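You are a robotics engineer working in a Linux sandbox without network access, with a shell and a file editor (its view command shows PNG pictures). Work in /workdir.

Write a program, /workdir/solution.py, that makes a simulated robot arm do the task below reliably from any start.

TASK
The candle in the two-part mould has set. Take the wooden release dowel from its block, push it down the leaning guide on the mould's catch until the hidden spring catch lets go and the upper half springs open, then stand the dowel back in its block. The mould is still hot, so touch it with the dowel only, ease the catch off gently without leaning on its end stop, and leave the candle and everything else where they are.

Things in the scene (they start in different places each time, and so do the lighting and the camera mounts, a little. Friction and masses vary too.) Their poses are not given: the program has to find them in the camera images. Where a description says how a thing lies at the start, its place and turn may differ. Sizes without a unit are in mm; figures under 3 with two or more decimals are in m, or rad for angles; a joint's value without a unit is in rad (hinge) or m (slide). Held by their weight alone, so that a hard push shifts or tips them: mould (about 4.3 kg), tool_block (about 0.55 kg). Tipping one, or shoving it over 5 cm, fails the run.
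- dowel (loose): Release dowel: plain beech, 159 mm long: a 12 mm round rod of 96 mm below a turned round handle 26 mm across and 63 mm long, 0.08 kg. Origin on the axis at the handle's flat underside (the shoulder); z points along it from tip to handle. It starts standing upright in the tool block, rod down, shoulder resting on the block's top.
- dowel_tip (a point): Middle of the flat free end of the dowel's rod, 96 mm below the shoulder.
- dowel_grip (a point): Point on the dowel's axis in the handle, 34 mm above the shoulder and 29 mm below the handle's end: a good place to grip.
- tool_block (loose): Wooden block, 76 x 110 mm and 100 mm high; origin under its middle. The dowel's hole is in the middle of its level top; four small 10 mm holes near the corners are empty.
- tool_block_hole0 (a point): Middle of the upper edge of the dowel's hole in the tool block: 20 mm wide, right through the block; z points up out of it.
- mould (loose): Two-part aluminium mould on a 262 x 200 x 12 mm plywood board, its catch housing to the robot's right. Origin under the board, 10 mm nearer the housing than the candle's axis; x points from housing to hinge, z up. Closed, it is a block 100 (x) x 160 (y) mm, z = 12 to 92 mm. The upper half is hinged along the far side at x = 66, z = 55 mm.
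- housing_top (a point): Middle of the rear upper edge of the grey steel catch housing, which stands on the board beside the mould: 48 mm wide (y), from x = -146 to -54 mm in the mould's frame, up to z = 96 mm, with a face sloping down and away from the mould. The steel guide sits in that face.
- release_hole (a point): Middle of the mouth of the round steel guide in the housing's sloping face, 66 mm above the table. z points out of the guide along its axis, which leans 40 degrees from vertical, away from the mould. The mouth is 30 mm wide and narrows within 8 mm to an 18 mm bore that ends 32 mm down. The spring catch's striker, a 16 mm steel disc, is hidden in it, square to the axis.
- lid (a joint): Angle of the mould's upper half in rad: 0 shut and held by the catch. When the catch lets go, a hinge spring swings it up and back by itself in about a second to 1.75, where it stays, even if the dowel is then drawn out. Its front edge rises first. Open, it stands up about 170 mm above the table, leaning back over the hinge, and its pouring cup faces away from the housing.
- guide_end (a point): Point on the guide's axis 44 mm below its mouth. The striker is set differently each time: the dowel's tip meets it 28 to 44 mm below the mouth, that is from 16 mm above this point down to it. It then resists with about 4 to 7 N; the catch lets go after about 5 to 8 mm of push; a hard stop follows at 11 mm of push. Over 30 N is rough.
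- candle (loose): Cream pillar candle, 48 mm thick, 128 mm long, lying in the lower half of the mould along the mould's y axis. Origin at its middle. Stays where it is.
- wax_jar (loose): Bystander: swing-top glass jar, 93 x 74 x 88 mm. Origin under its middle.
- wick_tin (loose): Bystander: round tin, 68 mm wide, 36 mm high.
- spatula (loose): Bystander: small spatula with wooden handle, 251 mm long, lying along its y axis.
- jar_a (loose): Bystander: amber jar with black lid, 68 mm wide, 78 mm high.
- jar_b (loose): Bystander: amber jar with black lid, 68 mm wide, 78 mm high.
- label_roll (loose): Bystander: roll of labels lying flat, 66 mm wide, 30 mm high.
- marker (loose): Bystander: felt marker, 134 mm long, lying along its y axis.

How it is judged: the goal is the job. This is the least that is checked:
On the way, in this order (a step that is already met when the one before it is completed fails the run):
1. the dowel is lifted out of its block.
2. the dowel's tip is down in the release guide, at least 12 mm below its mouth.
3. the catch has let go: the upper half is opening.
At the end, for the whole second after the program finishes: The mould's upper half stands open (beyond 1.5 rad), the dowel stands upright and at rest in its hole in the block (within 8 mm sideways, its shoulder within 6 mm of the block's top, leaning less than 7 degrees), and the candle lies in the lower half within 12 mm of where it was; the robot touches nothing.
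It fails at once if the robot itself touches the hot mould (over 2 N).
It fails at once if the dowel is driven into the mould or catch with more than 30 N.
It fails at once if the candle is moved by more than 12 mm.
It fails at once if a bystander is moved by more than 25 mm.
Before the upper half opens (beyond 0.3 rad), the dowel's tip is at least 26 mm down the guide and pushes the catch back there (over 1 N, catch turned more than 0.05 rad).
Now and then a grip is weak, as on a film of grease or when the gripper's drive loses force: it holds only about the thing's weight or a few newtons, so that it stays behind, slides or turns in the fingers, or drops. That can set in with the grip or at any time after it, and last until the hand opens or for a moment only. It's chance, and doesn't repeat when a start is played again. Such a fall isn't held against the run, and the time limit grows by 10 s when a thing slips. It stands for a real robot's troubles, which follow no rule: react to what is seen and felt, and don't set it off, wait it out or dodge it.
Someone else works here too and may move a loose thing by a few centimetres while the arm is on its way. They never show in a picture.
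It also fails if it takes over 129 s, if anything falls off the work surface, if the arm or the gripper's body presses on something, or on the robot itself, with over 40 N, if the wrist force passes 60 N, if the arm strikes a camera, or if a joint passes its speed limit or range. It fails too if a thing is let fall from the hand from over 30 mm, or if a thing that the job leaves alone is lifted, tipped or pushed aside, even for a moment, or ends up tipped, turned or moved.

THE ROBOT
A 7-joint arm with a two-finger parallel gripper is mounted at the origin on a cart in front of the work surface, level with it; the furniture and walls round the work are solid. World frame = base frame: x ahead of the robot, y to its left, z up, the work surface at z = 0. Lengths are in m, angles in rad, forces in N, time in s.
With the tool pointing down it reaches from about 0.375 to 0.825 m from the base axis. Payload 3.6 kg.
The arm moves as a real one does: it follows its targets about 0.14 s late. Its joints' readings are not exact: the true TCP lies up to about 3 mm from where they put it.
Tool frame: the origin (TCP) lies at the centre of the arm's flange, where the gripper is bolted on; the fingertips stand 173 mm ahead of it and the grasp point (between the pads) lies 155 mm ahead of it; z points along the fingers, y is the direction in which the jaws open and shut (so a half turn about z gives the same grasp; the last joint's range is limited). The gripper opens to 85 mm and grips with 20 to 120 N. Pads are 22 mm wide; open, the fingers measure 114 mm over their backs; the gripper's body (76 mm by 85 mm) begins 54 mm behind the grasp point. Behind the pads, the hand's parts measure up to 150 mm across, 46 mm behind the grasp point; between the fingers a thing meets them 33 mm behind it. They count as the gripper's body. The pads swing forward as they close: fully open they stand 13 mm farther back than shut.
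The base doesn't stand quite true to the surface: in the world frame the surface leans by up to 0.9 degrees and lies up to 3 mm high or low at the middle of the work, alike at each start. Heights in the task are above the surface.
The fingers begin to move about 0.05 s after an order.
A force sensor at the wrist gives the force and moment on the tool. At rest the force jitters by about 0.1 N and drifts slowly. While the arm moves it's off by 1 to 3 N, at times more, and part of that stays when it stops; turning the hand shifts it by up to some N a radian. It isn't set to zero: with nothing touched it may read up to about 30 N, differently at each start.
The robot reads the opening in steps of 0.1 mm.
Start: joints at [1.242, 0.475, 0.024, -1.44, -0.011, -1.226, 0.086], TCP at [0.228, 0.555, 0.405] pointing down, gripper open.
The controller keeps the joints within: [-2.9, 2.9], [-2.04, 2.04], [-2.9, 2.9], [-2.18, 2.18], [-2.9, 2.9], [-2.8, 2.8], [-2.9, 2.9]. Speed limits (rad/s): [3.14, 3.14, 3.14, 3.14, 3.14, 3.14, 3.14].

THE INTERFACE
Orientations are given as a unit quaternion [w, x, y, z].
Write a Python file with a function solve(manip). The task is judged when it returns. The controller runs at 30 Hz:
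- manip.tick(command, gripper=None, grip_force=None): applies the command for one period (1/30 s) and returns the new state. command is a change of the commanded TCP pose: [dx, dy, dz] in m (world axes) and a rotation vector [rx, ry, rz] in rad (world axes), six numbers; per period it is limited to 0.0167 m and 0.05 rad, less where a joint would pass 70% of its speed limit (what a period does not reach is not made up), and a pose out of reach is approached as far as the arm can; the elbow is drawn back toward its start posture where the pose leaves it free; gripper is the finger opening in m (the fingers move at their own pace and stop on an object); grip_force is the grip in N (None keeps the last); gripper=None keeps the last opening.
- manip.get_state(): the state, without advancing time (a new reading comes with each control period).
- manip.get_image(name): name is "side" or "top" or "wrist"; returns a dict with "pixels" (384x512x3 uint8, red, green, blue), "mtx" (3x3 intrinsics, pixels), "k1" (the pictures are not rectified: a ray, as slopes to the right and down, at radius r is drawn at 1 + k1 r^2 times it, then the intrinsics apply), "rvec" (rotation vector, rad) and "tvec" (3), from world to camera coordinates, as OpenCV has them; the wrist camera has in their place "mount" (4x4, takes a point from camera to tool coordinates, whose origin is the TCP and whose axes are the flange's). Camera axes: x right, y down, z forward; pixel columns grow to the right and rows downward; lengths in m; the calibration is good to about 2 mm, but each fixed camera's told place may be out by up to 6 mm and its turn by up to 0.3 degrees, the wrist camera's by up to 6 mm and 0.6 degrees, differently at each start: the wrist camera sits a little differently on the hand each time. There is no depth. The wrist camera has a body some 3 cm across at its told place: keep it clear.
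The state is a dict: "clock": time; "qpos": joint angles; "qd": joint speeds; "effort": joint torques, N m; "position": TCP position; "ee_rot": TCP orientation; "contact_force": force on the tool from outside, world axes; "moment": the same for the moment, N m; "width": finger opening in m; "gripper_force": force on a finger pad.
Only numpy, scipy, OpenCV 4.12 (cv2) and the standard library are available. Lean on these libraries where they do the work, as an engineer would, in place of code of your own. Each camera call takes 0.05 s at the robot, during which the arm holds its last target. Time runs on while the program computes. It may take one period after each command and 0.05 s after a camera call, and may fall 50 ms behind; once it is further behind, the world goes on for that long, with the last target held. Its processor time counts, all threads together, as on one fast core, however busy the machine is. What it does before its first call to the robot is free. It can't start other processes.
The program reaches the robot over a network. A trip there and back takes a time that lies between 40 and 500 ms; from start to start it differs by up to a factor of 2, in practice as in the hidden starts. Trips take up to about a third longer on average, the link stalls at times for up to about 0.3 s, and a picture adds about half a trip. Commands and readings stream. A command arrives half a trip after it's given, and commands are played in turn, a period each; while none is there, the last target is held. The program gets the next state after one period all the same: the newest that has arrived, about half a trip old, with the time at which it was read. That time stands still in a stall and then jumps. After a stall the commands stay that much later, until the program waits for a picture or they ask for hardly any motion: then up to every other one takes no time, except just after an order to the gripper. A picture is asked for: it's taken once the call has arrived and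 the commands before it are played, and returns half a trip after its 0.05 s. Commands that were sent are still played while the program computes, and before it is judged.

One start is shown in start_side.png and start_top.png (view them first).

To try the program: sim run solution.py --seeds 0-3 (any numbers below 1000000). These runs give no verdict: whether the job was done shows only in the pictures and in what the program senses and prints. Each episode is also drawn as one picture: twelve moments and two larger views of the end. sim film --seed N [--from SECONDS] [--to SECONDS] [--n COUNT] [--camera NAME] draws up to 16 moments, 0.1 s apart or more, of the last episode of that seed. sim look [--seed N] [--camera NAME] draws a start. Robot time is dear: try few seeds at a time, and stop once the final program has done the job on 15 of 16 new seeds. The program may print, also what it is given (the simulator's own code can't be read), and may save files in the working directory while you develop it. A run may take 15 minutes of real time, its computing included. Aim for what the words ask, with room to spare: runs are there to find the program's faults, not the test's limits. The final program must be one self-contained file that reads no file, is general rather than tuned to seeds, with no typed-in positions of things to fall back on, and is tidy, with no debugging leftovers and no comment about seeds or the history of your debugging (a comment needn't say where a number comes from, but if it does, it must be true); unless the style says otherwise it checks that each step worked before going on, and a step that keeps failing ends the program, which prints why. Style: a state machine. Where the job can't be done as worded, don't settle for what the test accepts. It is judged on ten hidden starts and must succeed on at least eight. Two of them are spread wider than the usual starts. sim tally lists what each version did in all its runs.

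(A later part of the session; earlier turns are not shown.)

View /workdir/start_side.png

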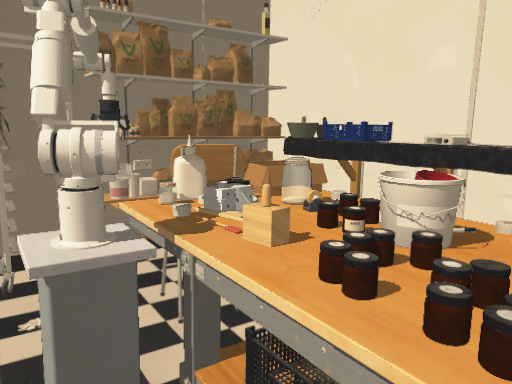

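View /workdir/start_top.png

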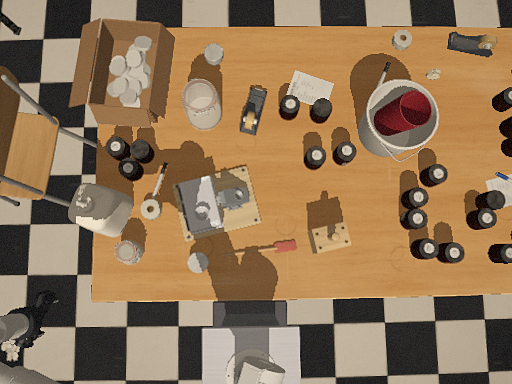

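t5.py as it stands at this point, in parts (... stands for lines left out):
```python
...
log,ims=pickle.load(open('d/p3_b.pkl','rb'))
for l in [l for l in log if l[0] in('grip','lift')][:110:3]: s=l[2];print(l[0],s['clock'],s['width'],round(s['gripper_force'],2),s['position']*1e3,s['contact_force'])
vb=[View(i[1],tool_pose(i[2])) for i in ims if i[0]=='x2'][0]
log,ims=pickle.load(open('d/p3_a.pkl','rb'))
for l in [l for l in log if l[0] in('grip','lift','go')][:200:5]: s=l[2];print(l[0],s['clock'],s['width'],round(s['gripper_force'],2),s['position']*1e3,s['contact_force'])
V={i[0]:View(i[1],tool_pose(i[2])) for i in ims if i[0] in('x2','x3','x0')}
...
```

```bash
cd /workdir; cat > solution.py <<'E'
"""Open a candle mould by easing its hidden catch off with a dowel, then put the dowel back.

The top camera gives rough places. The wrist camera, calibrated on the fingertips, fits edge models
to the block, the mould and the dowel before each contact. The striker is found by feel and pushed
in small steps until the upper half is seen to move. The job itself is the state machine in Job.
"""
from collections import Counter, deque
from itertools import product

import cv2
import numpy as np
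from scipy.optimize import least_squares
from scipy.spatial.transform import Rotation

MM = 1e-3
DEG = np.pi / 180
RATE = 30
EX, EY, EZ = np.eye(3)

# The hand.
GRASP_POINT = 155 * MM
OPEN = 85 * MM
GRIP_FORCE, RESCUE_FORCE, WEAK_FORCE = 25, 70, 12

# The things, in their own frames.
ROD, HANDLE = 96 * MM, 63 * MM
HOLE = np.array([0, 0, 100]) * MM
MOUTH = np.array([-115, 0, 66]) * MM
GUIDE_LEAN = 40 * DEG
GUIDE_AXIS = np.array([-np.sin(GUIDE_LEAN), 0, np.cos(GUIDE_LEAN)])
OPEN_LID = np.array([100, 0, 100]) * MM

# A hold is (offset of the dowel's axis from the grasp point, shoulder's lead on it, pivot in the jaws).
UPRIGHT_HOLD = np.array([0, 36 * MM, 0])
LYING_HOLDS = [np.array([-11 * MM, 34 * MM, pivot * DEG]) for pivot in (52, 65)]

# The push: depths of the tip below the mouth, and steps past first touch, all short of the stop.
ENTRY_DEPTH, MAX_DEPTH = 20 * MM, 60 * MM
PUSH_STEPS = np.array([5.5, 6.8, 8.0, 8.9, 9.7]) * MM
TOUCH_FORCE, PUSH_FORCE_LIMIT = 1.7, 12

MAX_VISITS = 6


# ---------------------------------------------------------------- geometry

def pose(rotation=None, position=(0, 0, 0)):
    T = np.eye(4)
    T[:3, :3] = np.eye(3) if rotation is None else rotation
    T[:3, 3] = position
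    return T


def turn(rotvec):
    return cv2.Rodrigues(np.asarray(rotvec, float))[0]


def apply(T, points):
    return np.asarray(points) @ T[:3, :3].T + T[:3, 3]


def shifted(T, offset):
    return pose(T[:3, :3], T[:3, 3] + offset)


def unit(v):
    return v / (np.linalg.norm(v, axis=-1, keepdims=True) + 1e-12)


def frame(z, x):
    """Rotation with the given z axis and its x axis as near to x as can be."""
    z = unit(z)
    y = unit(np.cross(z, x))
    return np.c_[np.cross(y, z), y, z]


def bearing(v):
    return np.arctan2(v[1], v[0])


def wrap(angle):
    return (angle + np.pi) % (2 * np.pi) - np.pi


def grid(*axes):
    return np.stack(np.meshgrid(*axes, indexing="ij"), -1).reshape(-1, len(axes))


def held(hold):
    """The dowel's pose in the tool frame, for one hold or an array of them."""
    offset, lead, pivot = np.moveaxis(hold, -1, 0)
    c, s, zero = np.cos(pivot), np.sin(pivot), 0 * pivot
    return np.moveaxis([[c, zero, -s, offset * c + lead * s],
                        [zero, zero - 1, zero, zero],
                        [-s, zero, -c, GRASP_POINT - offset * s + lead * c],
                        [zero, zero, zero, zero + 1]], (0, 1), (-2, -1))


def tool_for(dowel, hold):
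    return dowel @ np.linalg.inv(held(hold))


# ---------------------------------------------------------------- what the things look like (mm)

# A template is a list of layers: (cue, height, points in plan, weight).
BLOCK_HOLES = grid([-22, 22], [-42, 42])
BLOCK_TOP = grid([-30, -10, 10, 30], [-50, -28, -9, 9, 28, 50], [100])
BLOCK_TEMPLATE = [
    ("spot", 100, BLOCK_HOLES, 1.0),
    ("wood", 100, BLOCK_TOP[:, :2], 1.5),
    ("wood", 100, np.r_[grid([-50, 50], [-45, -15, 15, 45]), grid([-25, 0, 25], [-67, 67])], -0.7),
]
MOULD_TEMPLATE = [
    ("spot", 12, grid([-153, 79], [-88, 88]), 0.5),
    ("spot", 73, grid([-40], [-50, 50]), 0.2),
    ("wood", 12, np.r_[grid([-135, -110, -85], [-92, -70, 70, 92]), grid([-160], [-70, -45, 45, 70])], 0.8),
    ("wood", 12, np.r_[grid([-150, -110, -70], [-110, 110]), grid([-179], [-80, -30, 30, 80])], -0.5),
    ("metal", 92, grid([-34, 10, 54], [-74, -37, 0, 37, 74]), 0.6),
    ("metal", 66, grid([-106], [-18, 0, 18]), 0.2),
    ("metal", 36, grid([-140], [-18, 0, 18]), 0.2),
]
LYING_DOWEL_TEMPLATE = [
    ("beech", 13, grid([7, 19, 31, 43, 55], [-8, 0, 8]), 1.4),
    ("beech", 13, grid([-88, -72, -56, -40, -24, -8], [0]), 0.8),
    ("beech", 13, np.r_[grid([10, 30, 50], [-20, 20]), grid([72], [-8, 0, 8]),
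                        grid([-80, -55, -30, -12], [-13, 13]), grid([-106], [0])], -2.2),
]
SHUT_LID_POINTS = np.r_[grid([-30, -5, 20, 45], range(-70, 71, 10), [92]),
                        grid([-40], [-70, -60, -38, 60, 70], [65, 75, 85])]
OPEN_LID_POINTS = grid([72], range(-65, 66, 10), [110, 130, 148])

# An outline has a row for each edge point: place (m), tangent, outward direction and kind of edge.
DARK_INSIDE, LIGHT_INSIDE, PALE_INSIDE, COLOUR_CHANGE, ANY_EDGE, HIDDEN = range(6)


def line(a, b, outward, kind, count):
    points = np.linspace(a, b, count + 2)[1:-1]
    return np.c_[points * MM, np.tile(np.r_[unit(np.subtract(b, a)), outward, kind], (count, 1))]


def circle(centre, axis, radius, kind, count):
    angle = np.linspace(0, 2 * np.pi, count, endpoint=False)
    outward = np.c_[np.cos(angle), np.sin(angle)] @ frame(axis, EY)[:, :2].T
    return np.c_[(centre + radius * outward) * MM, np.cross(axis, outward), outward, np.full(count, kind)]


def block_outline(eye):
    """The small holes and the silhouette, as seen from a point in the block's frame."""
    parts = [circle((x, y, 100), EZ, 5, DARK_INSIDE, 12) for x, y in BLOCK_HOLES]
    for normal, half, length in ((EX, 38, 55), (-EX, 38, 55), (EY, 55, 38), (-EY, 55, 38)):
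        facing = eye @ normal / MM - half
        if abs(facing) > 8:
            middle, along = normal * half + EZ * (0 if facing > 0 else 100), np.cross(EZ, normal) * length
            parts.append(line(middle - along, middle + along, normal, PALE_INSIDE, 10))
    return np.vstack(parts)


def mould_outline(_eye):
    """The edges that show from over the guide."""
    parts = [circle(MOUTH / MM, GUIDE_AXIS, 18, LIGHT_INSIDE, 20),
             circle(MOUTH / MM, GUIDE_AXIS, 15, DARK_INSIDE, 20),
             line((-168.5, -100, 12), (-168.5, 60, 12), -EX, ANY_EDGE, 10),
             line((-146, -24, 31.5), (-146, 24, 31.5), -EX, ANY_EDGE, 6),
             line((-68.7, -24, 96), (-68.7, 24, 96), EX, ANY_EDGE, 6),
             line((-40, -80, 92), (-40, 80, 92), EZ, ANY_EDGE, 12),
             circle((-153, -88, 14.5), EZ, 5.7, PALE_INSIDE, 12),
             line((-160, -100, 12), (-40, -100, 12), -EY, PALE_INSIDE, 8)]
    for side in (-1, 1):
        parts += [circle((-40, 50 * side, z), EX, 4.4, DARK_INSIDE, 8) for z in (28, 73)]
        parts += [line((-68.7, 24 * side, 96), (-146, 24 * side, 33), EY * side, ANY_EDGE, 12),
                  line((-40, 80 * side, 92), (60, 80 * side, 92), EY * side, PALE_INSIDE, 6)]
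    return np.vstack(parts)


def finger_outline(_eye=None):
    """The tips of the open fingers."""
    parts = []
    for side in (-1, 1):
        parts += [line((-10, 42.7 * side, 160), (10, 42.7 * side, 160), EZ, DARK_INSIDE, 8),
                  line((10, 42.7 * side, 160), (10, 49.7 * side, 160), EZ, DARK_INSIDE, 5)]
    return np.vstack(parts)


def dowel_outline(eye):
    """The silhouette of two cylinders with rounded rims, from one eye point or an array of them."""
    rim = np.arange(15, 166, 15)
    z, radius, rounding, angle = np.r_[
        grid([-94.5], [5.7], [1.5], -rim[1::2]),
        grid(np.linspace(-88, -10, 8), [5.7], [0], [0, 180]),
        grid([3], [12.8], [3], [-15, -35, -55, -125, -145, -165]),
        grid(np.linspace(6, 54, 6), [12.8], [0], [0, 180]),
        grid([56], [12.8], [7], rim)].T[..., None]
    ray = unit(z * EZ - eye[..., None, :] / MM)
    side = unit(np.cross(EZ, ray))
    outward = np.cos(angle * DEG) * side + np.sin(angle * DEG) * np.cross(ray, side)
    points = z * EZ + (radius - rounding) * unit(outward * [1, 1, 0]) + rounding * outward
    behind_handle = (z < 0) & (z * np.hypot(ray[..., :1], ray[..., 1:2]) > 13 * ray[..., 2:])
    return np.concatenate([points * MM, np.cross(outward, ray), outward,
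                           np.where(behind_handle, HIDDEN, COLOUR_CHANGE)], -1)


# ---------------------------------------------------------------- vision

def sample(image, uv):
    return cv2.remap(image, np.float32(uv).reshape(len(uv), -1, 2), None, cv2.INTER_LINEAR).reshape(uv.shape[:-1])


class View:
    """A picture with its camera. Paleness runs from 0 (the orange bench) to 1 (grey) and ignores shadows."""

    def __init__(self, image, camera, tool=None):
        self.K, self.k1 = np.asarray(image["mtx"]), image["k1"]
        self.camera, self.tool = camera, tool
        self.rgb = cv2.GaussianBlur(image["pixels"].astype(np.float32), (0, 0), 0.6) + 2
        self.light = np.log(self.rgb.mean(2) + 8)
        ratio = self.rgb[..., 2] / self.rgb[..., 0]
        orange = ratio[(ratio < 0.6) & (self.rgb[..., 0] > 60)]
        bench = np.percentile(orange, 35) if orange.size else 0.2
        self.pale = np.clip((ratio - bench) / (0.92 - bench), -0.2, 1.2)

    def project(self, points):
        p = (points - self.camera[:3, 3]) @ self.camera[:3, :3]
        q = np.clip(p[..., :2] / np.maximum(p[..., 2:], MM), -1.8, 1.8)
        return q * (1 + self.k1 * (q * q).sum(-1, keepdims=True)) * self.K.diagonal()[:2] + self.K[:2, 2]

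    def eye(self, T):
        """The camera's place in the frame of a pose, or of each of an array of them."""
        return (np.linalg.inv(T) @ self.camera[:, 3])[..., :3]

    def read(self, image, T, points_mm):
        return sample(image, self.project(apply(T, points_mm * MM)))

    def wood(self):
        return np.clip(np.minimum(self.pale - 0.1, 0.8 - self.pale) / 0.12, 0, 1)

    def metal(self):
        return np.clip((self.pale - 0.5) / 0.2, 0, 1)

    def like(self, paleness):
        return np.clip((0.17 - abs(self.pale - np.float32(paleness))) / 0.09, 0, 1)

    def spots(self, place):
        """How much each pixel looks like a dark 10 mm spot as far away as the given place."""
        sigma = float(3 * MM * self.K[0, 0] / np.linalg.norm(place - self.camera[:3, 3]))
        smooth = cv2.GaussianBlur(self.light, (0, 0), sigma)
        xx, xy, yy = (cv2.Sobel(smooth, -1, order, 2 - order, scale=0.25) for order in (2, 1, 0))
        least_curvature = (xx + yy) / 2 - np.hypot((xx - yy) / 2, xy)
        return np.clip(least_curvature * (sigma ** 2 + 1) / 0.04, 0, 1)


def match(view, template, centre, reach, yaws, step, **cues):
    """Best place and turn on the bench for a template, within reach (x, y) of a centre: (pose, score)."""
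    cues = cues or {"spot": view.spots(centre + 0.06 * EZ), "wood": view.wood(), "metal": view.metal()}
    margin = int(max(np.hypot(*xy.T).max() for _, _, xy, _ in template) * MM / step) + 2
    nx, ny = (int(r / step) for r in reach)
    xs, ys = (step * np.arange(-n - margin, n + margin + 1) for n in (nx, ny))
    plane = (centre + grid(xs, ys, [0])).reshape(xs.size, ys.size, 3)
    pixels = {z: view.project(plane + EZ * z * MM) for z in {layer[1] for layer in template}}
    layers = [(sample(cues[cue], pixels[z]) * (weight / len(xy)), xy) for cue, z, xy, weight in template]
    best, best_score = None, -np.inf
    for yaw in yaws:
        R = turn(EZ * yaw)
        score = np.zeros((2 * nx + 1, 2 * ny + 1), np.float32)
        for layer, xy in layers:
            for i, j in np.rint(xy @ R[:2, :2].T * MM / step).astype(int) + margin:
                score += layer[i:i + 2 * nx + 1, j:j + 2 * ny + 1]
        _, top_score, _, (j, i) = cv2.minMaxLoc(score)
        if top_score > best_score:
            best, best_score = pose(R, plane[i + margin, j + margin]), top_score
    return best, best_score


def dowel_scores(view, beech, poses):
    """For each pose, how far the picture is beech just inside the dowel's silhouette and not outside it."""
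    outline = dowel_outline(view.eye(poses))
    cue, rotations = view.like(beech), poses[:, :3, :3].transpose(0, 2, 1)
    inside, outside = (sample(cue, view.project((outline[..., :3] + step * outline[..., 6:9]) @ rotations
                                                + poses[:, None, :3, 3])) for step in (-3 * MM, 3 * MM))
    return np.average(inside - outside, axis=1, weights=outline[..., 9] != HIDDEN)


def project_outline(view, T, outline):
    """An outline's pixels and its outward normals in the picture."""
    uv = view.project(apply(T, outline[:, :3]))
    along, outward = (view.project(apply(T, outline[:, :3] + outline[:, k:k + 3] * MM)) - uv for k in (3, 6))
    normal = unit(along[:, ::-1] * [1, -1])
    return uv, normal * np.where((normal * outward).sum(1, keepdims=True) < 0, -1, 1)


def find_edges(view, T, outline, reach):
    """Look up to reach pixels across each outline point for its edge: (points, pixels found, normals)."""
    uv, normal = project_outline(view, T, outline)
    offsets = np.arange(-reach, reach + 0.01, 0.125)

    def change(image, span):
        ahead, behind = (cv2.remap(image, np.float32(uv[:, None] + (offsets + s)[:, None] * normal[:, None]),
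                                   None, cv2.INTER_CUBIC) for s in (span, -span))
        return ahead - behind

    lighter, paler = change(view.light, 1) / 0.03, change(view.pale, 1.5) / 0.12
    kinds = [outline[:, 9:] == kind for kind in (DARK_INSIDE, LIGHT_INSIDE, PALE_INSIDE, COLOUR_CHANGE)]
    likeness = np.clip(np.select(kinds, [lighter, -lighter, -paler, abs(paler)], 1), 0, 1)
    strength = np.linalg.norm(change(view.rgb, 0.75), axis=2) * likeness
    peak = (strength >= np.roll(strength, 1, 1)) & (strength > np.roll(strength, -1, 1)) & (strength > 3)
    peak[:, [0, -1]] = False
    best = (peak * np.sqrt(strength) * np.exp(-(offsets / reach) ** 2)).argmax(1)
    found = peak.any(1) & ((uv > reach + 2) & (uv < np.array(view.pale.shape[::-1]) - reach - 3)).all(1)
    return outline[found, :3], (uv + offsets[best, None] * normal)[found], normal[found]


def fit(views, outline_of, place, spread, reaches=(6, 3, 2)):
    """Fit the pose place(x) to the edges in some views, x being expected within spread of zero.

    Returns x and the share of the outline that then lies on an edge.
    """
    x, spread = np.zeros(len(spread)), np.array(spread)

    def misses(x, edges):
        T = place(x * spread)
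        return np.concatenate([((view.project(apply(T, points)) - uv) * normal).sum(1)
                               for view, (points, uv, normal) in zip(views, edges)])

    def cost(x, edges, scale):
        miss = misses(x, edges)
        return np.r_[np.sign(miss) * scale * np.sqrt(np.log1p((miss / scale) ** 2)), x]

    for reach in reaches:
        T = place(x * spread)
        outlines = [outline_of(view.eye(T)) for view in views]
        outlines = [outline[outline[:, 9] != HIDDEN] for outline in outlines]
        edges = [find_edges(view, T, outline, reach) for view, outline in zip(views, outlines)]
        x = least_squares(cost, x, args=(edges, reach / 4), method="lm", ftol=1e-3).x
    return x * spread, (abs(misses(x, edges)) < 1).sum() / sum(map(len, outlines))


def refine(views, outline_of, T, spread):
    """Fit all six freedoms of a pose: (pose, share of the outline on an edge)."""
    def place(x):
        return T @ pose(turn(x[3:]), x[:3])

    x, share = fit(views, outline_of, place, spread)
    return place(x), share


def locate(view, template, outline_of, last):
    """Find a thing that stands on the bench within some centimetres of where it last was."""
    yaws = bearing(last[:, 0]) + np.arange(-30, 31, 2) * DEG
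    rough, _ = match(view, template, last[:3, 3], (0.07, 0.07), yaws, 1.5 * MM)
    spread = [0.01, 0.01, 0.006, 0.01, 0.01, 0.05]
    starts = rough, pose(frame(EZ, last[:3, 0]), last[:3, 3])
    return max((refine([view], outline_of, start, spread) for start in starts), key=lambda result: result[1])


def mount_error(view):
    """How far the open fingertips seem to be from where they are, in the tool frame: (offset, share)."""
    outline = finger_outline()
    _, normal = project_outline(view, view.tool, outline)
    offsets = grid(*[np.arange(-8, 9) * MM] * 3)
    uv = view.project(apply(view.tool, outline[:, :3] + offsets[:, None]))
    contrast = sample(view.light, uv + 2 * normal) - sample(view.light, uv - 2 * normal)
    rough = offsets[np.tanh(contrast).sum(1).argmax()]
    x, share = fit([view], finger_outline, lambda x: view.tool @ pose(None, rough + x), [4 * MM] * 3, (3, 2))
    return rough + x, share


# ---------------------------------------------------------------- the arm

class Setback(Exception):
    """A step did not work; the job goes on from the given state, or tries the same one again."""

    def __init__(self, reason, resume=None):
        super().__init__(reason)
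        self.resume = resume


class Dropped(Exception):
    """The fingers have closed on nothing while they should hold the dowel."""


class Arm:
    def __init__(self, manip):
        self.manip = manip
        self.state = manip.get_state()
        self.target = self.pose
        self.forces = deque([self.state["contact_force"]], maxlen=4)
        self.mount_shift = np.zeros(3)
        self.holding = False
        self.grip_force = GRIP_FORCE

    @property
    def pose(self):
        return pose(Rotation.from_quat(self.state["ee_rot"], scalar_first=True).as_matrix(), self.state["position"])

    @property
    def force(self):
        return np.mean(self.forces, axis=0)

    @property
    def weak(self):
        return self.state["gripper_force"] < WEAK_FORCE

    def tick(self, target=None, opening=None):
        """One control period. While the grip on the dowel feels weak, more force is asked for."""
        target = self.target if target is None else target
        step = np.r_[target[:3, 3] - self.target[:3, 3],
                     Rotation.from_matrix(target[:3, :3] @ self.target[:3, :3].T).as_rotvec()]
        wanted = RESCUE_FORCE if self.holding and self.weak else GRIP_FORCE
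        order = wanted if opening is not None or wanted != self.grip_force else None
        self.state = self.manip.tick(step, gripper=opening, grip_force=order)
        self.target, self.grip_force = target, wanted
        self.forces.append(self.state["contact_force"])
        if self.holding and self.state["width"] < 8 * MM:
            self.holding = False
            raise Dropped

    def wait(self, seconds):
        for _ in range(round(seconds * RATE)):
            self.tick()

    def follow(self, path, stop=None):
        """Play poses until stop() holds, then go back to where it first held. True if it never did."""
        for target in path:
            self.tick(target)
            if stop and stop():
                self.follow(self.path(pose(target[:3, :3], self.state["position"]), np.linspace(0, 1, 9)[1:]))
                return False
        return True

    def path(self, goal, shares, bow=np.zeros(3)):
        """Poses at the given shares of the way to a goal, with the middle of the way displaced by bow."""
        start = self.target
        rotvec = Rotation.from_matrix(goal[:3, :3] @ start[:3, :3].T).as_rotvec()
        return [pose(turn(rotvec * s) @ start[:3, :3],
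                     start[:3, 3] * (1 - s) + goal[:3, 3] * s + bow * 4 * s * (1 - s)) for s in shares]

    def move(self, goal, speed=0.25, limit=None, bow=np.zeros(3)):
        """Smooth move at a mean speed. False if the force changed by more than limit on the way."""
        angle = Rotation.from_matrix(goal[:3, :3] @ self.target[:3, :3].T).magnitude()
        distance = np.linalg.norm(goal[:3, 3] - self.target[:3, 3])
        seconds = max(0.3, distance / speed, angle / 0.7, 2.4 * np.sqrt(distance + 0.2 * angle))
        t = np.linspace(0, 1, round(seconds * RATE) + 1)[1:]
        path = self.path(goal, t ** 3 * (10 - 15 * t + 6 * t * t), bow)
        if limit is None:
            return self.follow(path)
        rest = self.force
        return self.follow(path + [goal] * 12, lambda: np.linalg.norm(self.force - rest) > limit)

    def creep(self, offset, speed, rest):
        """Advance steadily until something pushes back, and stay at that first touch. True if it did."""
        count = max(1, round(np.linalg.norm(offset) / speed * RATE))
        path = self.path(shifted(self.target, offset), np.minimum(np.arange(1, count + 24) / count, 1))
        return not self.follow(path, lambda: (rest - self.force) @ unit(offset) > TOUCH_FORCE)

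    def back_off(self, distance, speed=0.12):
        self.move(self.target @ pose(None, -EZ * distance), speed)

    def open(self, opening=OPEN):
        self.holding = False
        self.tick(opening=opening)
        for _ in range(3 * RATE):
            if abs(self.state["width"] - opening) < 3 * MM:
                return
            self.tick()
        raise Setback("the fingers do not open")

    def close(self):
        """Close the fingers. True if they end up firmly on something as thick as the dowel's handle."""
        start, widths = self.state["width"], deque(maxlen=12)
        self.tick(opening=0.0)
        for _ in range(3 * RATE):
            self.tick()
            widths.append(self.state["width"])
            if max(widths) < min(start - 3 * MM, 30 * MM) and np.ptp(widths) < MM:
                break
        self.holding = 21 * MM < widths[-1] < 30 * MM and not self.weak
        return self.holding

    def look(self, settle=0.45, anchor=True):
        """A wrist picture at rest. With anchor, later moves are reckoned from the pose now measured."""
        self.wait(settle)
        image = self.manip.get_image("wrist")
        self.state = self.manip.get_state()
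        tool = self.pose
        if anchor:
            self.target = tool
        self.wait(self.forces.maxlen / RATE)
        return View(image, tool @ shifted(np.asarray(image["mount"]), self.mount_shift), tool)

    def look_from_above(self):
        image = self.manip.get_image("top")
        return View(image, np.linalg.inv(pose(turn(image["rvec"]), np.ravel(image["tvec"]))))


# ---------------------------------------------------------------- the job

class Job:
    """The state machine. Each state is a method that checks its own work and returns the next state.

    survey > calibrate > reach > grip > lift > aim > enter > feel > press > withdraw
           > bring_back > lower > let_go > verify
    A lost dowel leads to search, and from there to reach, take_from_guide or take_from_bench.
    """

    def __init__(self, manip):
        self.arm = Arm(manip)
        self.overview = self.clutter = None
        self.block = self.mould = None
        self.beech = None
        self.hold = UPRIGHT_HOLD
        self.heading = EX
        self.rest_force = self.touch = None
        self.shut_lid = None
        self.lid_open = False
        self.lost_at = self.sighting = None

    def run(self):
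        state, visits, trouble = self.survey, Counter(), "it makes no progress"
        while state:
            visits[state] += 1
            if visits[state] > MAX_VISITS:
                print(f"Giving up in '{state.__name__}': {trouble}.")
                return
            try:
                state = state()
            except Setback as setback:
                trouble = str(setback)
                print(f"{state.__name__}: {trouble}")
                state = setback.resume or state
            except Dropped:
                trouble = "the dowel slipped out of the fingers"
                print(f"{state.__name__}: {trouble}")
                self.lost_at = self.tip()
                self.arm.back_off(0.05)
                state = self.search
        print("Done: the mould is open and the dowel stands in its block.")

    # ---- where things are

    def tip(self):
        return apply(self.arm.pose @ held(self.hold), -ROD * EZ)

    def guide(self):
        """Frame of the guide's mouth. Its x puts one jaw under the leaning dowel and the camera outward."""
        return self.mould @ pose(frame(GUIDE_AXIS, -EY), MOUTH)

    def hole(self):
        return pose(frame(self.block[:3, 2], self.heading), apply(self.block, HOLE))

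    def tool_over(self, socket, height, hold=None):
        """The tool pose that has the dowel on a socket's axis with its tip at a height above the mouth."""
        return tool_for(socket @ pose(None, EZ * (height + ROD)), self.hold if hold is None else hold)

    def off_axis(self, socket):
        return np.hypot(*apply(np.linalg.inv(socket), self.tip())[:2])

    def see_block(self, view):
        block, share = locate(view, BLOCK_TEMPLATE, block_outline, self.block)
        if share < 0.45:
            self.arm.back_off(0.05)
            raise Setback("the block is not to be seen")
        self.block = block

    def see_mould(self, view):
        mould, share = locate(view, MOULD_TEMPLATE, mould_outline, self.mould)
        if share < 0.45:
            self.arm.back_off(0.05)
            raise Setback("the guide is not to be seen")
        self.mould = mould

    def see_hold(self, view, clear_view=True):
        """Measure how the dowel sits in the fingers; without a clear view, only if it has plainly shifted."""
        near = self.hold + grid(np.arange(-6, 7, 3) * MM, np.arange(-20, 37, 4) * MM, np.arange(-12, 13, 2) * DEG)
        anywhere = grid(np.arange(-16, 13, 4) * MM, np.arange(18, 73, 6) * MM, np.arange(-70, 91, 2.5) * DEG)
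        known = dowel_scores(view, self.beech, view.tool @ held(self.hold[None]))[0]
        for holds in (near, np.r_[near, anywhere]):
            scores = dowel_scores(view, self.beech, view.tool @ held(holds))
            if scores.max() > 0.6:
                break
        has_shifted = scores.max() > known + (0.1 if clear_view else 0.2)
        if clear_view or has_shifted:
            rough = holds[scores.argmax()] if has_shifted else self.hold
            x, share = fit([view], dowel_outline, lambda x: view.tool @ shifted(held(rough + x[:3]), EY * x[3]),
                           [3 * MM, 4 * MM, 3 * DEG, MM], (5, 3, 2))
            if share > 0.45:
                self.hold = rough + x[:3]
            elif clear_view:
                raise Setback("the dowel is not to be seen in the fingers")

    def lid_stirred(self, view):
        change = view.read(view.light, self.mould, SHUT_LID_POINTS) - self.shut_lid
        return np.mean(abs(change - np.median(change))) > 0.1

    def see_lid(self, view):
        if self.shut_lid is not None and self.lid_stirred(view):
            self.lid_open |= view.read(view.metal(), self.mould, OPEN_LID_POINTS).mean() > 0.9

    def dowel_in_block(self):
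        """Look across the block from the middle of the bench, so that the handle stands clear of it."""
        hole = apply(self.block, HOLE)
        outward = unit(hole * [1, 1, 0])
        across = np.cross(EZ, outward) * np.sign(hole[1])
        self.travel(pose(frame(0.45 * across - EZ, outward), hole - 0.26 * across - 0.03 * outward + 0.29 * EZ))
        view = self.arm.look()
        self.see_block(view)
        return view.read(view.wood(), self.block, grid([-4, 0, 4], [-4, 0, 4], [150, 156])).mean() > 0.6

    # ---- getting about

    def choose_heading(self):
        """Turn the hand about the block's hole so that it is within easy reach and clear of the clutter."""
        hole = apply(self.block, HOLE)
        hand = np.array([[0, -85, 110], [0, 85, 110], [70, -20, 30], [0, 0, 0], [0, 0, -100]])

        def heading(angle):
            return turn(EZ * angle) @ unit(hole * [1, 1, 0])

        def cost(angle):
            tool = tool_for(pose(frame(EZ, heading(angle)), hole), self.hold)
            points = apply(tool, hand * MM) * [1, 1, 0]
            strain = max(0, abs(np.linalg.norm(points[-1]) - 0.55) - 0.16)
            crowding = sample(self.clutter, self.overview.project(points + 0.1 * EZ))
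            return (crowding ** 2).sum() + 30 * strain + 0.05 * abs(bearing(heading(angle)))

        self.heading = heading(min(np.arange(-120, 121, 10) * DEG, key=cost))

    def travel(self, goal):
        """Rise clear of everything, cross over, turning the way the wrist allows, and come down on the goal."""
        arm = self.arm
        start = arm.target
        lowest = np.array([(GRASP_POINT + 0.02) * EZ] + [apply(held(self.hold), -ROD * EZ)] * int(arm.holding))
        ends = [apply(T, lowest) for T in (start, goal)]
        way = np.linspace(*ends, 20) - apply(self.mould, OPEN_LID)
        near_lid = self.shut_lid is not None and np.hypot(way[..., 0], way[..., 1]).min() < 0.15
        floor = 0.2 if near_lid or not arm.holding else 0.145
        above, over = (shifted(T, EZ * max(0, floor - end[:, 2].min())) for T, end in zip((start, goal), ends))
        if above[2, 3] > start[2, 3] + 3 * MM:
            arm.move(above)
        twists = [wrap(bearing(np.cross(EZ, T[:3, 1])) - bearing(T[:, 3])) for T in (start, goal)]
        middle = (above[:3, 3] + over[:3, 3]) / 2
        outward, radius = unit(middle * [1, 1, 0]), np.hypot(*middle[:2])
        far = np.linalg.norm(above[:3, 3] - over[:3, 3]) > 0.3
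        bow = (outward * (np.clip(radius, 0.45, 0.52) - radius) + 0.02 * EZ) * far
        if abs(twists[1] - twists[0]) > 100 * DEG:
            arm.move(pose(frame(-EZ, turn(EZ * np.mean(twists)) @ outward), middle + bow + 0.03 * EZ))
            bow = np.zeros(3)
        arm.move(over, bow=bow)
        if over[2, 3] > goal[2, 3]:
            arm.move(goal, 0.1)

    # ---- states: taking the dowel

    def survey(self):
        view = self.overview = self.arm.look_from_above()
        middle = np.array([0.56, 0, 0])
        self.mould, mould_score = match(view, MOULD_TEMPLATE, middle, (0.28, 0.4), np.arange(20, 161, 4) * DEG, 4 * MM)
        self.block, block_score = match(view, BLOCK_TEMPLATE, middle, (0.3, 0.55), np.arange(0, 180, 5) * DEG, 2.5 * MM)
        if mould_score < 1.1 or block_score < 1.5:
            raise Setback("the mould and the block are not both to be seen from above")
        self.clutter = cv2.GaussianBlur(view.metal(), (0, 0), 12)
        return self.calibrate

    def calibrate(self):
        """Over the block: correct the wrist camera's mount and learn the colour of the beech."""
        arm = self.arm
        self.choose_heading()
        self.travel(self.tool_over(self.hole(), 0))
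        for _ in range(3):
            view = arm.look()
            error, share = mount_error(view)
            if share > 0.75:
                break
            arm.move(arm.target @ pose(turn(EZ * 15 * DEG), -0.02 * EZ))
        else:
            raise Setback("the fingertips are not to be seen")
        arm.mount_shift -= error
        view.camera = shifted(view.camera, -view.tool[:3, :3] @ error)
        self.see_block(view)
        self.beech = np.percentile(view.read(view.pale, self.block, BLOCK_TOP), 30) + 0.02
        return self.reach

    def reach(self):
        """Bring the open fingers down round the handle, looking again in case the block has been moved."""
        arm = self.arm
        self.hold = UPRIGHT_HOLD
        if self.off_axis(self.hole()) > 0.08 or arm.pose[2, 2] > -0.98:
            self.choose_heading()
            self.travel(self.tool_over(self.hole(), -0.01))
            self.see_block(arm.look())
        for _ in range(3):
            arm.move(self.tool_over(self.hole(), 0.048 - ROD), 0.08)
            self.see_block(arm.look(0.7))
            if self.off_axis(self.hole()) < 6 * MM:
                break
        for _ in range(3):
            if not arm.move(self.tool_over(self.hole(), -ROD), 0.035, limit=8):
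                break
            self.see_block(arm.look(0.2))
            miss = self.off_axis(self.hole())
            if miss < 3 * MM:
                return self.grip
            if miss > 15 * MM:
                break
        arm.back_off(0.06)
        raise Setback("the fingers did not come down round the handle")

    def grip(self):
        if not self.arm.close():
            self.arm.open()
            raise Setback("no firm grip on the handle", self.reach)
        return self.lift

    def lift(self):
        arm = self.arm
        arm.move(shifted(arm.target, self.block[:3, 2] * (ROD + 0.03)), 0.12)
        self.see_hold(arm.look(0.2), clear_view=False)
        if arm.weak:
            raise Setback("the grip has gone weak", self.bring_back)
        return self.aim

    # ---- states: working the catch

    def aim(self):
        """Bring the tip onto the guide's axis, just outside its mouth."""
        arm = self.arm
        if self.off_axis(self.guide()) > 0.03 or arm.pose[:3, 2] @ self.guide()[:3, 2] > -0.9:
            self.travel(self.tool_over(self.guide(), 0.105))
        arm.move(self.tool_over(self.guide(), 0.055), 0.1)
        view = arm.look()
        self.see_mould(view)
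        self.see_hold(view)
        self.see_lid(view)
        if self.lid_open:
            return self.bring_back
        if abs(self.hold[2]) > 18 * DEG or self.hold[1] > HANDLE:
            raise Setback("the dowel has shifted too far in the fingers", self.bring_back)
        for tolerance in np.array([1.5, 2, 2.5, 3]) * MM:
            arm.move(self.tool_over(self.guide(), 0.008), 0.04)
            view = arm.look(0.8)
            self.see_mould(view)
            self.see_hold(view)
            if self.off_axis(self.guide()) < tolerance:
                self.rest_force = arm.force
                return self.enter
        raise Setback("the tip does not settle on the guide's axis")

    def enter(self):
        """Slide the tip into the bore, short of the striker, and ease off any sideways load."""
        arm, axis = self.arm, self.guide()[:3, 2]
        if not arm.move(self.tool_over(self.guide(), -ENTRY_DEPTH), 0.01, limit=7):
            raise Setback("the tip caught on the way into the guide", self.aim)
        for _ in range(4):
            view = arm.look()
            load = arm.force - self.rest_force
            sideways = load - axis * (load @ axis)
            if np.linalg.norm(sideways) < 1.5:
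                break
            arm.move(shifted(arm.target, unit(sideways) * MM))
        self.shut_lid = view.read(view.light, self.mould, SHUT_LID_POINTS)
        return self.feel

    def feel(self):
        """Creep down the guide until the striker pushes back."""
        arm, guide = self.arm, self.guide()
        depth = (guide[:3, 3] - self.tip()) @ guide[:3, 2]
        if not arm.creep(guide[:3, 2] * (depth - MAX_DEPTH), 4 * MM, self.rest_force):
            raise Setback("the striker was not felt", self.aim)
        self.touch = arm.target
        return self.press

    def press(self):
        """Push the striker a step at a time, and stop as soon as the upper half moves."""
        arm, axis = self.arm, self.guide()[:3, 2]
        for push in PUSH_STEPS:
            arm.move(shifted(self.touch, -axis * push), 8 * MM)
            if self.lid_stirred(arm.look(0.6, anchor=False)):
                self.see_lid(arm.look(0.7, anchor=False))
            if self.lid_open or not TOUCH_FORCE / 2 < (arm.force - self.rest_force) @ axis < PUSH_FORCE_LIMIT:
                break
        arm.move(shifted(self.touch, axis * MM), 0.015)
        self.see_lid(arm.look(0.2 if self.lid_open else 1, anchor=False))
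        if not self.lid_open:
            raise Setback("the catch did not let go", self.enter)
        return self.withdraw

    def withdraw(self):
        """Draw the dowel out, first renewing a weak grip while the guide still carries it."""
        arm = self.arm
        if arm.weak or not arm.holding:
            arm.open(45 * MM)
            if not arm.close():
                self.lost_at = self.tip()
                arm.open()
                arm.back_off(0.07)
                raise Setback("no firm grip on the dowel in the guide", self.search)
        arm.move(shifted(arm.target, self.guide()[:3, 2] * 0.07), 0.05)
        arm.move(self.tool_over(self.guide(), 0.105))
        return self.bring_back

    # ---- states: putting the dowel back

    def bring_back(self):
        """Stop beside the block, where the dowel shows against the bench, then put the tip over the hole."""
        arm = self.arm
        self.choose_heading()
        beside = -0.07 * EX if abs(self.hold[2]) < 20 * DEG else 0.1 * EY
        stop = self.hole() @ pose(None, beside)
        near_lid = np.linalg.norm(stop[:3, 3] - apply(self.mould, OPEN_LID)) < 0.15
        self.travel(self.tool_over(stop, 0.1 if near_lid else 0.05))
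        view = arm.look()
        self.see_block(view)
        self.see_hold(view)
        bow = 0.025 * EZ
        for tolerance in np.array([1.5, 1.5, 2, 2.5]) * MM:
            arm.move(self.tool_over(self.hole(), 0.01), 0.06, bow=bow)
            bow = np.zeros(3)
            view = arm.look(0.8)
            self.see_block(view)
            self.see_hold(view, clear_view=False)
            if self.off_axis(self.hole()) < tolerance:
                return self.lower
        raise Setback("the tip does not settle over the block's hole")

    def lower(self):
        """Feed the rod into the hole and set the shoulder down by feel."""
        arm, up = self.arm, self.block[:3, 2]
        if not (arm.move(self.tool_over(self.hole(), -0.005), 0.007, limit=4)
                and arm.move(self.tool_over(self.hole(), 0.02 - ROD), 0.04, limit=6)):
            arm.move(self.tool_over(self.hole(), 0.03), 0.05)
            raise Setback("the rod caught on the way into the block", self.bring_back)
        self.see_hold(arm.look(0.2, anchor=False), clear_view=False)
        rest = arm.force
        if arm.move(self.tool_over(self.hole(), 0.004 - ROD), 0.014, limit=4):
            arm.creep(-up * 0.008, 2 * MM, rest)
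        return self.let_go

    def let_go(self):
        self.arm.open()
        self.arm.back_off(0.06)
        return self.verify if self.lid_open else self.reach

    def verify(self):
        if not self.dowel_in_block():
            self.lost_at = apply(self.block, HOLE)
            raise Setback("the dowel does not stand in its block", self.search)
        return None

    # ---- states: getting a lost dowel back

    def search(self):
        """Look in the guide or the block if the dowel was lost near one, and then over the bench."""
        self.arm.open()
        if np.linalg.norm(self.lost_at - self.guide()[:3, 3]) < 0.15 and self.dowel_in_guide():
            return self.take_from_guide
        if np.linalg.norm(self.lost_at - apply(self.block, HOLE)) < 0.15 and self.dowel_in_block():
            return None if self.lid_open else self.reach
        for sweep in np.array([0, -25, 25]) * DEG:
            outward = turn(EZ * np.clip(bearing(self.lost_at) + sweep, -0.8, 0.5)) @ EX
            self.travel(pose(frame(0.2 * outward - EZ, outward), 0.46 * outward + 0.52 * EZ))
            if self.dowel_on_bench(self.arm.look(), 0.58 * outward, 0.36):
                return self.take_from_bench
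        raise Setback("the dowel is nowhere to be seen")

    def dowel_in_guide(self):
        """Look down on the guide for a dowel that hangs in it, sagging and swayed."""
        self.travel(self.mould @ pose(frame(-EZ, -EY), [-0.17, 0.02, 0.4]))
        view = self.arm.look()
        throat = self.guide() @ pose(None, [0, 0, -0.016])
        poses = np.array([throat @ pose(turn([-sag * DEG, sway * DEG, 0])) @ pose(None, EZ * shoulder * MM)
                          for sag, sway, shoulder in product(range(-32, 5, 2), range(-16, 17, 2), range(60, 101, 5))])
        scores = dowel_scores(view, self.beech, poses)
        self.sighting = view, poses[scores.argmax()]
        return scores.max() > 0.4

    def dowel_on_bench(self, view, centre, reach):
        lying, score = match(view, LYING_DOWEL_TEMPLATE, centre * [1, 1, 0], (reach, reach),
                             np.arange(0, 360, 4) * DEG, 2.5 * MM, beech=view.like(self.beech))
        rough = lying @ pose(frame(EX + 0.07 * EZ, EZ), 13 * MM * EZ)
        dowel, share = refine([view], dowel_outline, rough, [0.004, 0.006, 0.006, 0.1, 0.05, 1e-6])
        self.sighting = view, dowel
        return score > 1.2 and share > 0.45

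    def take_from_guide(self):
        """Come down round the sagging handle, raise it onto the guide's axis with the lower finger and grip."""
        arm, guide = self.arm, self.guide()
        overhead, dowel = self.sighting
        self.hold = UPRIGHT_HOLD
        self.travel(self.tool_over(guide, 0.07))
        dowel, share = refine([overhead, arm.look()], dowel_outline, dowel, [0.004, 0.004, 0.008, 0.06, 0.06, 1e-6])
        if share < 0.4:
            raise Setback("the dowel in the guide is not to be seen clearly", self.search)
        handle = apply(np.linalg.inv(guide) @ dowel, EZ * self.hold[1])
        raised = np.array([handle[0], 0, np.hypot(*handle[1:])])
        around = np.array([handle[0], min(0, handle[1] + 0.015), handle[2]])
        hover, around, raised = (self.tool_over(guide @ pose(None, place), -ROD - self.hold[1])
                                 for place in (around + 0.06 * EZ, around, raised))
        arm.move(hover, 0.1)
        if not (arm.move(around, 0.03, limit=6) and arm.move(raised, 0.03, limit=8) and arm.close()):
            arm.open()
            arm.back_off(0.07)
            raise Setback("no firm grip on the dowel in the guide", self.search)
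        self.see_hold(arm.look(0.1), clear_view=False)
        arm.move(shifted(arm.target, (arm.target @ held(self.hold))[:3, 2] * 0.06), 0.04)
        return self.aim

    def take_from_bench(self):
        """Grip the lying dowel's handle with the hand leaning over its end, so that it can be stood up."""
        arm = self.arm
        arm.open()
        views = []
        for lean, distance in ((0, 0.2), (35 * DEG, 0.16)):
            dowel = self.sighting[1]
            self.travel(tool_for(self.graspable(dowel), np.array([0, 0, 90 * DEG - lean])) @ pose(None, -EZ * distance))
            views.append(arm.look(0.7))
            if not self.dowel_on_bench(views[-1], dowel[:3, 3], 0.1):
                raise Setback("the dowel on the bench is not to be seen clearly", self.search)
        dowel, share = refine(views, dowel_outline, self.sighting[1], [0.008, 0.006, 0.006, 0.1, 0.1, 1e-6])
        if share < 0.55:
            raise Setback("the dowel does not lie still")
        dowel = self.graspable(dowel)
        holds = [hold for hold in LYING_HOLDS if self.hand_is_clear(tool_for(dowel, hold), views[0])]
        if not holds:
            raise Setback("the dowel lies too close to something to be gripped")
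        self.hold = holds[0]
        grasp = tool_for(dowel, self.hold)
        arm.open(50 * MM)
        arm.move(shifted(grasp, 0.09 * EZ), 0.12)
        if not (arm.move(shifted(grasp, 0.012 * EZ), 0.04, limit=6) and arm.move(grasp, 0.01, limit=4) and arm.close()):
            arm.open(50 * MM)
            arm.move(shifted(grasp, 0.15 * EZ), 0.1)
            raise Setback("no firm grip on the dowel on the bench")
        arm.move(shifted(grasp, 0.15 * EZ), 0.1)
        return self.bring_back

    @staticmethod
    def graspable(dowel):
        """A lying dowel's pose with x up, turned into the wrist's range; closing jaws turn it the rest."""
        twist = wrap(bearing(-dowel[:, 2]) - bearing(dowel[:, 3]))
        axis = turn(EZ * (np.clip(twist, -158 * DEG, 158 * DEG) - twist)) @ dowel[:3, 2]
        return pose(frame(axis, EZ), dowel[:3, 3] + (dowel[:3, 2] - axis) * HANDLE / 2)

    def hand_is_clear(self, tool, overhead):
        """Whether the half-open hand keeps off the mould and the block, with its fingers over bare bench."""
        fingertips = grid([-11, 11], [-34, 34], [170])
        hand = apply(tool, np.r_[fingertips, grid([-14, 14], [-42, 42], [135]), grid([-18, 18], [-68, 68], [105]),
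                                 grid([-38, 38], [-42, 0, 42], [100, 50, 0])] * MM)
        boxes = [(self.mould, (-168, -100, -20), (94, 100, 12)), (self.mould, (-146, -35, 0), (-40, 35, 96)),
                 (self.mould, (-45, -85, 0), (75, 85, 115)), (self.block, (-38, -55, 0), (38, 55, 100))]
        if self.lid_open:
            boxes.append((self.mould, (60, -85, 40), (145, 85, 175)))
        for T, low, high in boxes:
            points = apply(np.linalg.inv(T), hand) / MM
            if np.linalg.norm(points - np.clip(points, low, high), axis=1).min() < 4:
                return False
        return overhead.read(overhead.metal(), tool, fingertips).max() < 0.8


def solve(manip):
    Job(manip).run()
E
cat > t7.py <<'E'
from solution import *
import pickle,glob,time,types
np.set_printoptions(precision=2,suppress=True,linewidth=150)
def tp(s): return pose(Rotation.from_quat(s['ee_rot'],scalar_first=True).as_matrix(),s['position'])
def draw(v,L,box,k=3):
    a=cv2.resize((255*((v.rgb[...,::-1]-2).clip(0,255)/255.)**.7).astype('u1'),None,fx=k,fy=k,interpolation=cv2.INTER_CUBIC)
    for P,c in L:
        for p in P: cv2.circle(a,tuple(np.rint((p*k+(k-1)/2)*8).astype(int).tolist()),10,c,-1,cv2.LINE_AA,3)
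    x,y,w,h=box;return a[y*k:(y+h)*k,x*k:(x+w)*k]
def dw(v,T): o=dowel_outline(v.eye(T));return [(v.project(apply(T,o[o[:,9]!=HIDDEN,:3])),(0,255,0))]
if __name__=='__main__':
 out=[]
 for f in sorted(glob.glob('d/p2*'))+['d/p3_a.pkl']:
    log,ims=pickle.load(open(f,'rb'));I={i[0]:i for i in ims};print(f)
    j=Job(types.SimpleNamespace(get_state=lambda:ims[0][2],get_image=lambda n:ims[0][1]));j.survey()
    j.choose_heading();print('head',bearing(j.heading)/DEG)
    V=lambda t,e=np.zeros(3):View(I[t][1],tp(I[t][2])@shifted(I[t][1]['mount'],-e),tp(I[t][2]))
    e,q=mount_error(V('b0'));print(e/MM,q,mount_error(V('b1'))[0]/MM)
    v=V('b0',e);j.see_block(v);j.beech=np.percentile(v.read(v.pale,j.block,BLOCK_TOP),30)+.02
    for t in ('b3','m0','m1','m2','m3','m4','m5','b4'):
        if t not in I: continue
        v=V(t,e);t0=time.process_time();k=dowel_scores(v,j.beech,v.tool@held(j.hold[None]));j.see_hold(v,t[0]=='m');t1=time.process_time()
        print(t,k,j.hold/[MM,MM,DEG],round(t1-t0,2),end=' ')
        if t[0]=='m':
            j.mould,q=locate(v,MOULD_TEMPLATE,mould_outline,j.mould);print(round(q,2),j.guide()[:3,3]/MM,apply(np.linalg.inv(j.guide())@v.tool@held(j.hold),-ROD*EZ)/MM,end='')
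            L=v.read(v.light,j.mould,SHUT_LID_POINTS)
            if j.shut_lid is not None: c=L-j.shut_lid;print(' stir',np.mean(abs(c-np.median(c))),v.read(v.metal(),j.mould,OPEN_LID_POINTS).mean(),end='')
            j.shut_lid=L
        print()
        if t in('m0','b3'):out.append(draw(v,dw(v,v.tool@held(j.hold)),(230,175,128,135),4))
 j.travel=lambda g:0
 for t in ('x3',):
    j.arm.look=lambda:V(t,e);print(j.dowel_in_guide(),dowel_scores(j.sighting[0],j.beech,j.sighting[1][None]))
    D,q=refine([V(t,e),V('x1',e)],dowel_outline,j.sighting[1],[.004,.004,.008,.06,.06,1e-6]);print(q,(np.linalg.inv(j.guide())@D)[:3,2],apply(np.linalg.inv(j.guide())@D,[EZ*.036,-EZ*ROD])/MM)
 for t,b in (('x3',(210,130)),('x1',(230,130)),('x2',(220,110))): v=V(t,e);out.append(draw(v,dw(v,D),b+(128,135),4))
 cv2.imwrite('m.png',np.vstack([np.hstack(out[k:k+3]) for k in (0,3,6)]))
E
python3 t7.py
```

View /workdir/m.png

```text
d/p2_1799214973283812759.pkl
head 3.875870535444634
[1.07 0.77 3.85] 1.0 [0.54 0.87 4.  ]
b3 [0.4] [ 0. 36.  0.] 0.03 
m0 [0.81] [ 0.6  39.06 -1.31] 0.02 0.95 [ 579.84 -109.45   67.45] [-11.75  -6.23  52.34]
m1 [0.9] [-0.57 40.82 -0.64] 0.02 0.93 [ 578.97 -115.19   67.5 ] [-2.12  2.81  7.  ] stir 0.0071224975 0.21171683
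m2 [0.88] [-0.77 41.08 -0.59] 0.02 0.94 [ 579.46 -112.72   67.43] [-1.06 -1.75  3.17] stir 0.0065691248 0.30363673
m3 [0.87] [-1.   41.48 -0.44] 0.02 0.9 [ 579.44 -112.84   67.34] [ -0.77  -2.92 -18.2 ] stir 0.01120437 0.48724884
m4 [0.7] [ 3.92 32.64 -5.02] 0.02 0.73 [ 579.51 -113.     67.61] [ -5.85  -3.6  -31.7 ] stir 0.3969872 1.0
m5 [0.95] [ 0.73 38.94 -1.42] 0.02 0.8 [ 579.43 -112.4    68.41] [-1.29 -3.11 51.29] stir 0.10111846 1.0
b4 [0.44] [  3.84  28.47 -14.95] 0.02 
d/p2_1799214974755175131.pkl
head -0.722410952286815
[ 0.02  0.91 -3.67] 1.0 [-0.04  0.9  -3.57]
b3 [0.59] [ 0. 36.  0.] 0.02 
m0 [0.58] [-0.69 40.71 -0.82] 0.03 0.95 [ 664.72 -148.39   68.32] [-10.03 -11.56  50.74]
m1 [0.85] [-0.65 40.35 -0.58] 0.02 0.93 [ 664.56 -150.91   66.87] [-1.16  3.2   9.91] stir 0.010599696 0.16033159
m2 [0.87] [-0.7  40.26 -0.52] 0.02 0.91 [ 664.57 -151.14   67.08] [-0.44 -0.62  3.26] stir 0.0119551215 0.27786186
m3 [0.91] [-0.78 40.55 -0.85] 0.02 0.84 [ 664.65 -151.41   66.97] [ -2.03  -0.76 -19.28] stir 0.016059889 0.36713424
m4 [0.83] [ 3.71 33.75 -4.45] 0.03 0.69 [ 664.85 -151.81   67.27] [ -5.45  -1.09 -38.35] stir 0.46039394 1.0
m5 [0.73] [ 1.93 36.52 -1.77] 0.03 0.77 [ 664.69 -151.21   68.05] [-0.78 -0.97 51.9 ] stir 0.11807897 1.0
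b4 [0.6] [ 1.93 36.52 -1.77] 0.02 
d/p3_a.pkl
head -41.46358976552096
[-2.59 -3.29 -1.99] 1.0 [-2.56 -3.28 -1.93]
b3 [0.49] [ 0. 36.  0.] 0.02 
m0 [0.83] [ 0.15 38.21 -0.8 ] 0.02 0.88 [ 602.48 -104.71   67.41] [-2.52  0.24 47.55]
m1 [0.93] [-0.44 40.43 -0.52] 0.02 0.88 [ 602.31 -107.67   66.62] [0.82 3.65 7.2 ] stir 0.020886492 0.0
m2 [0.92] [-1.09 41.44 -0.33] 0.02 0.9 [ 602.07 -106.93   65.77] [-1.24 -1.41  2.96] stir 0.012770455 0.0
m3 [0.96] [-1.25 41.6  -0.27] 0.02 0.84 [ 602.38 -107.34   66.53] [ -1.16  -1.12 -27.05] stir 0.025272256 0.0
True [0.82]
0.5434782608695652 [ 0.04 -0.16  0.99] [[  2.49 -23.99 107.58]
 [ -2.6   -3.42 -22.71]]
```

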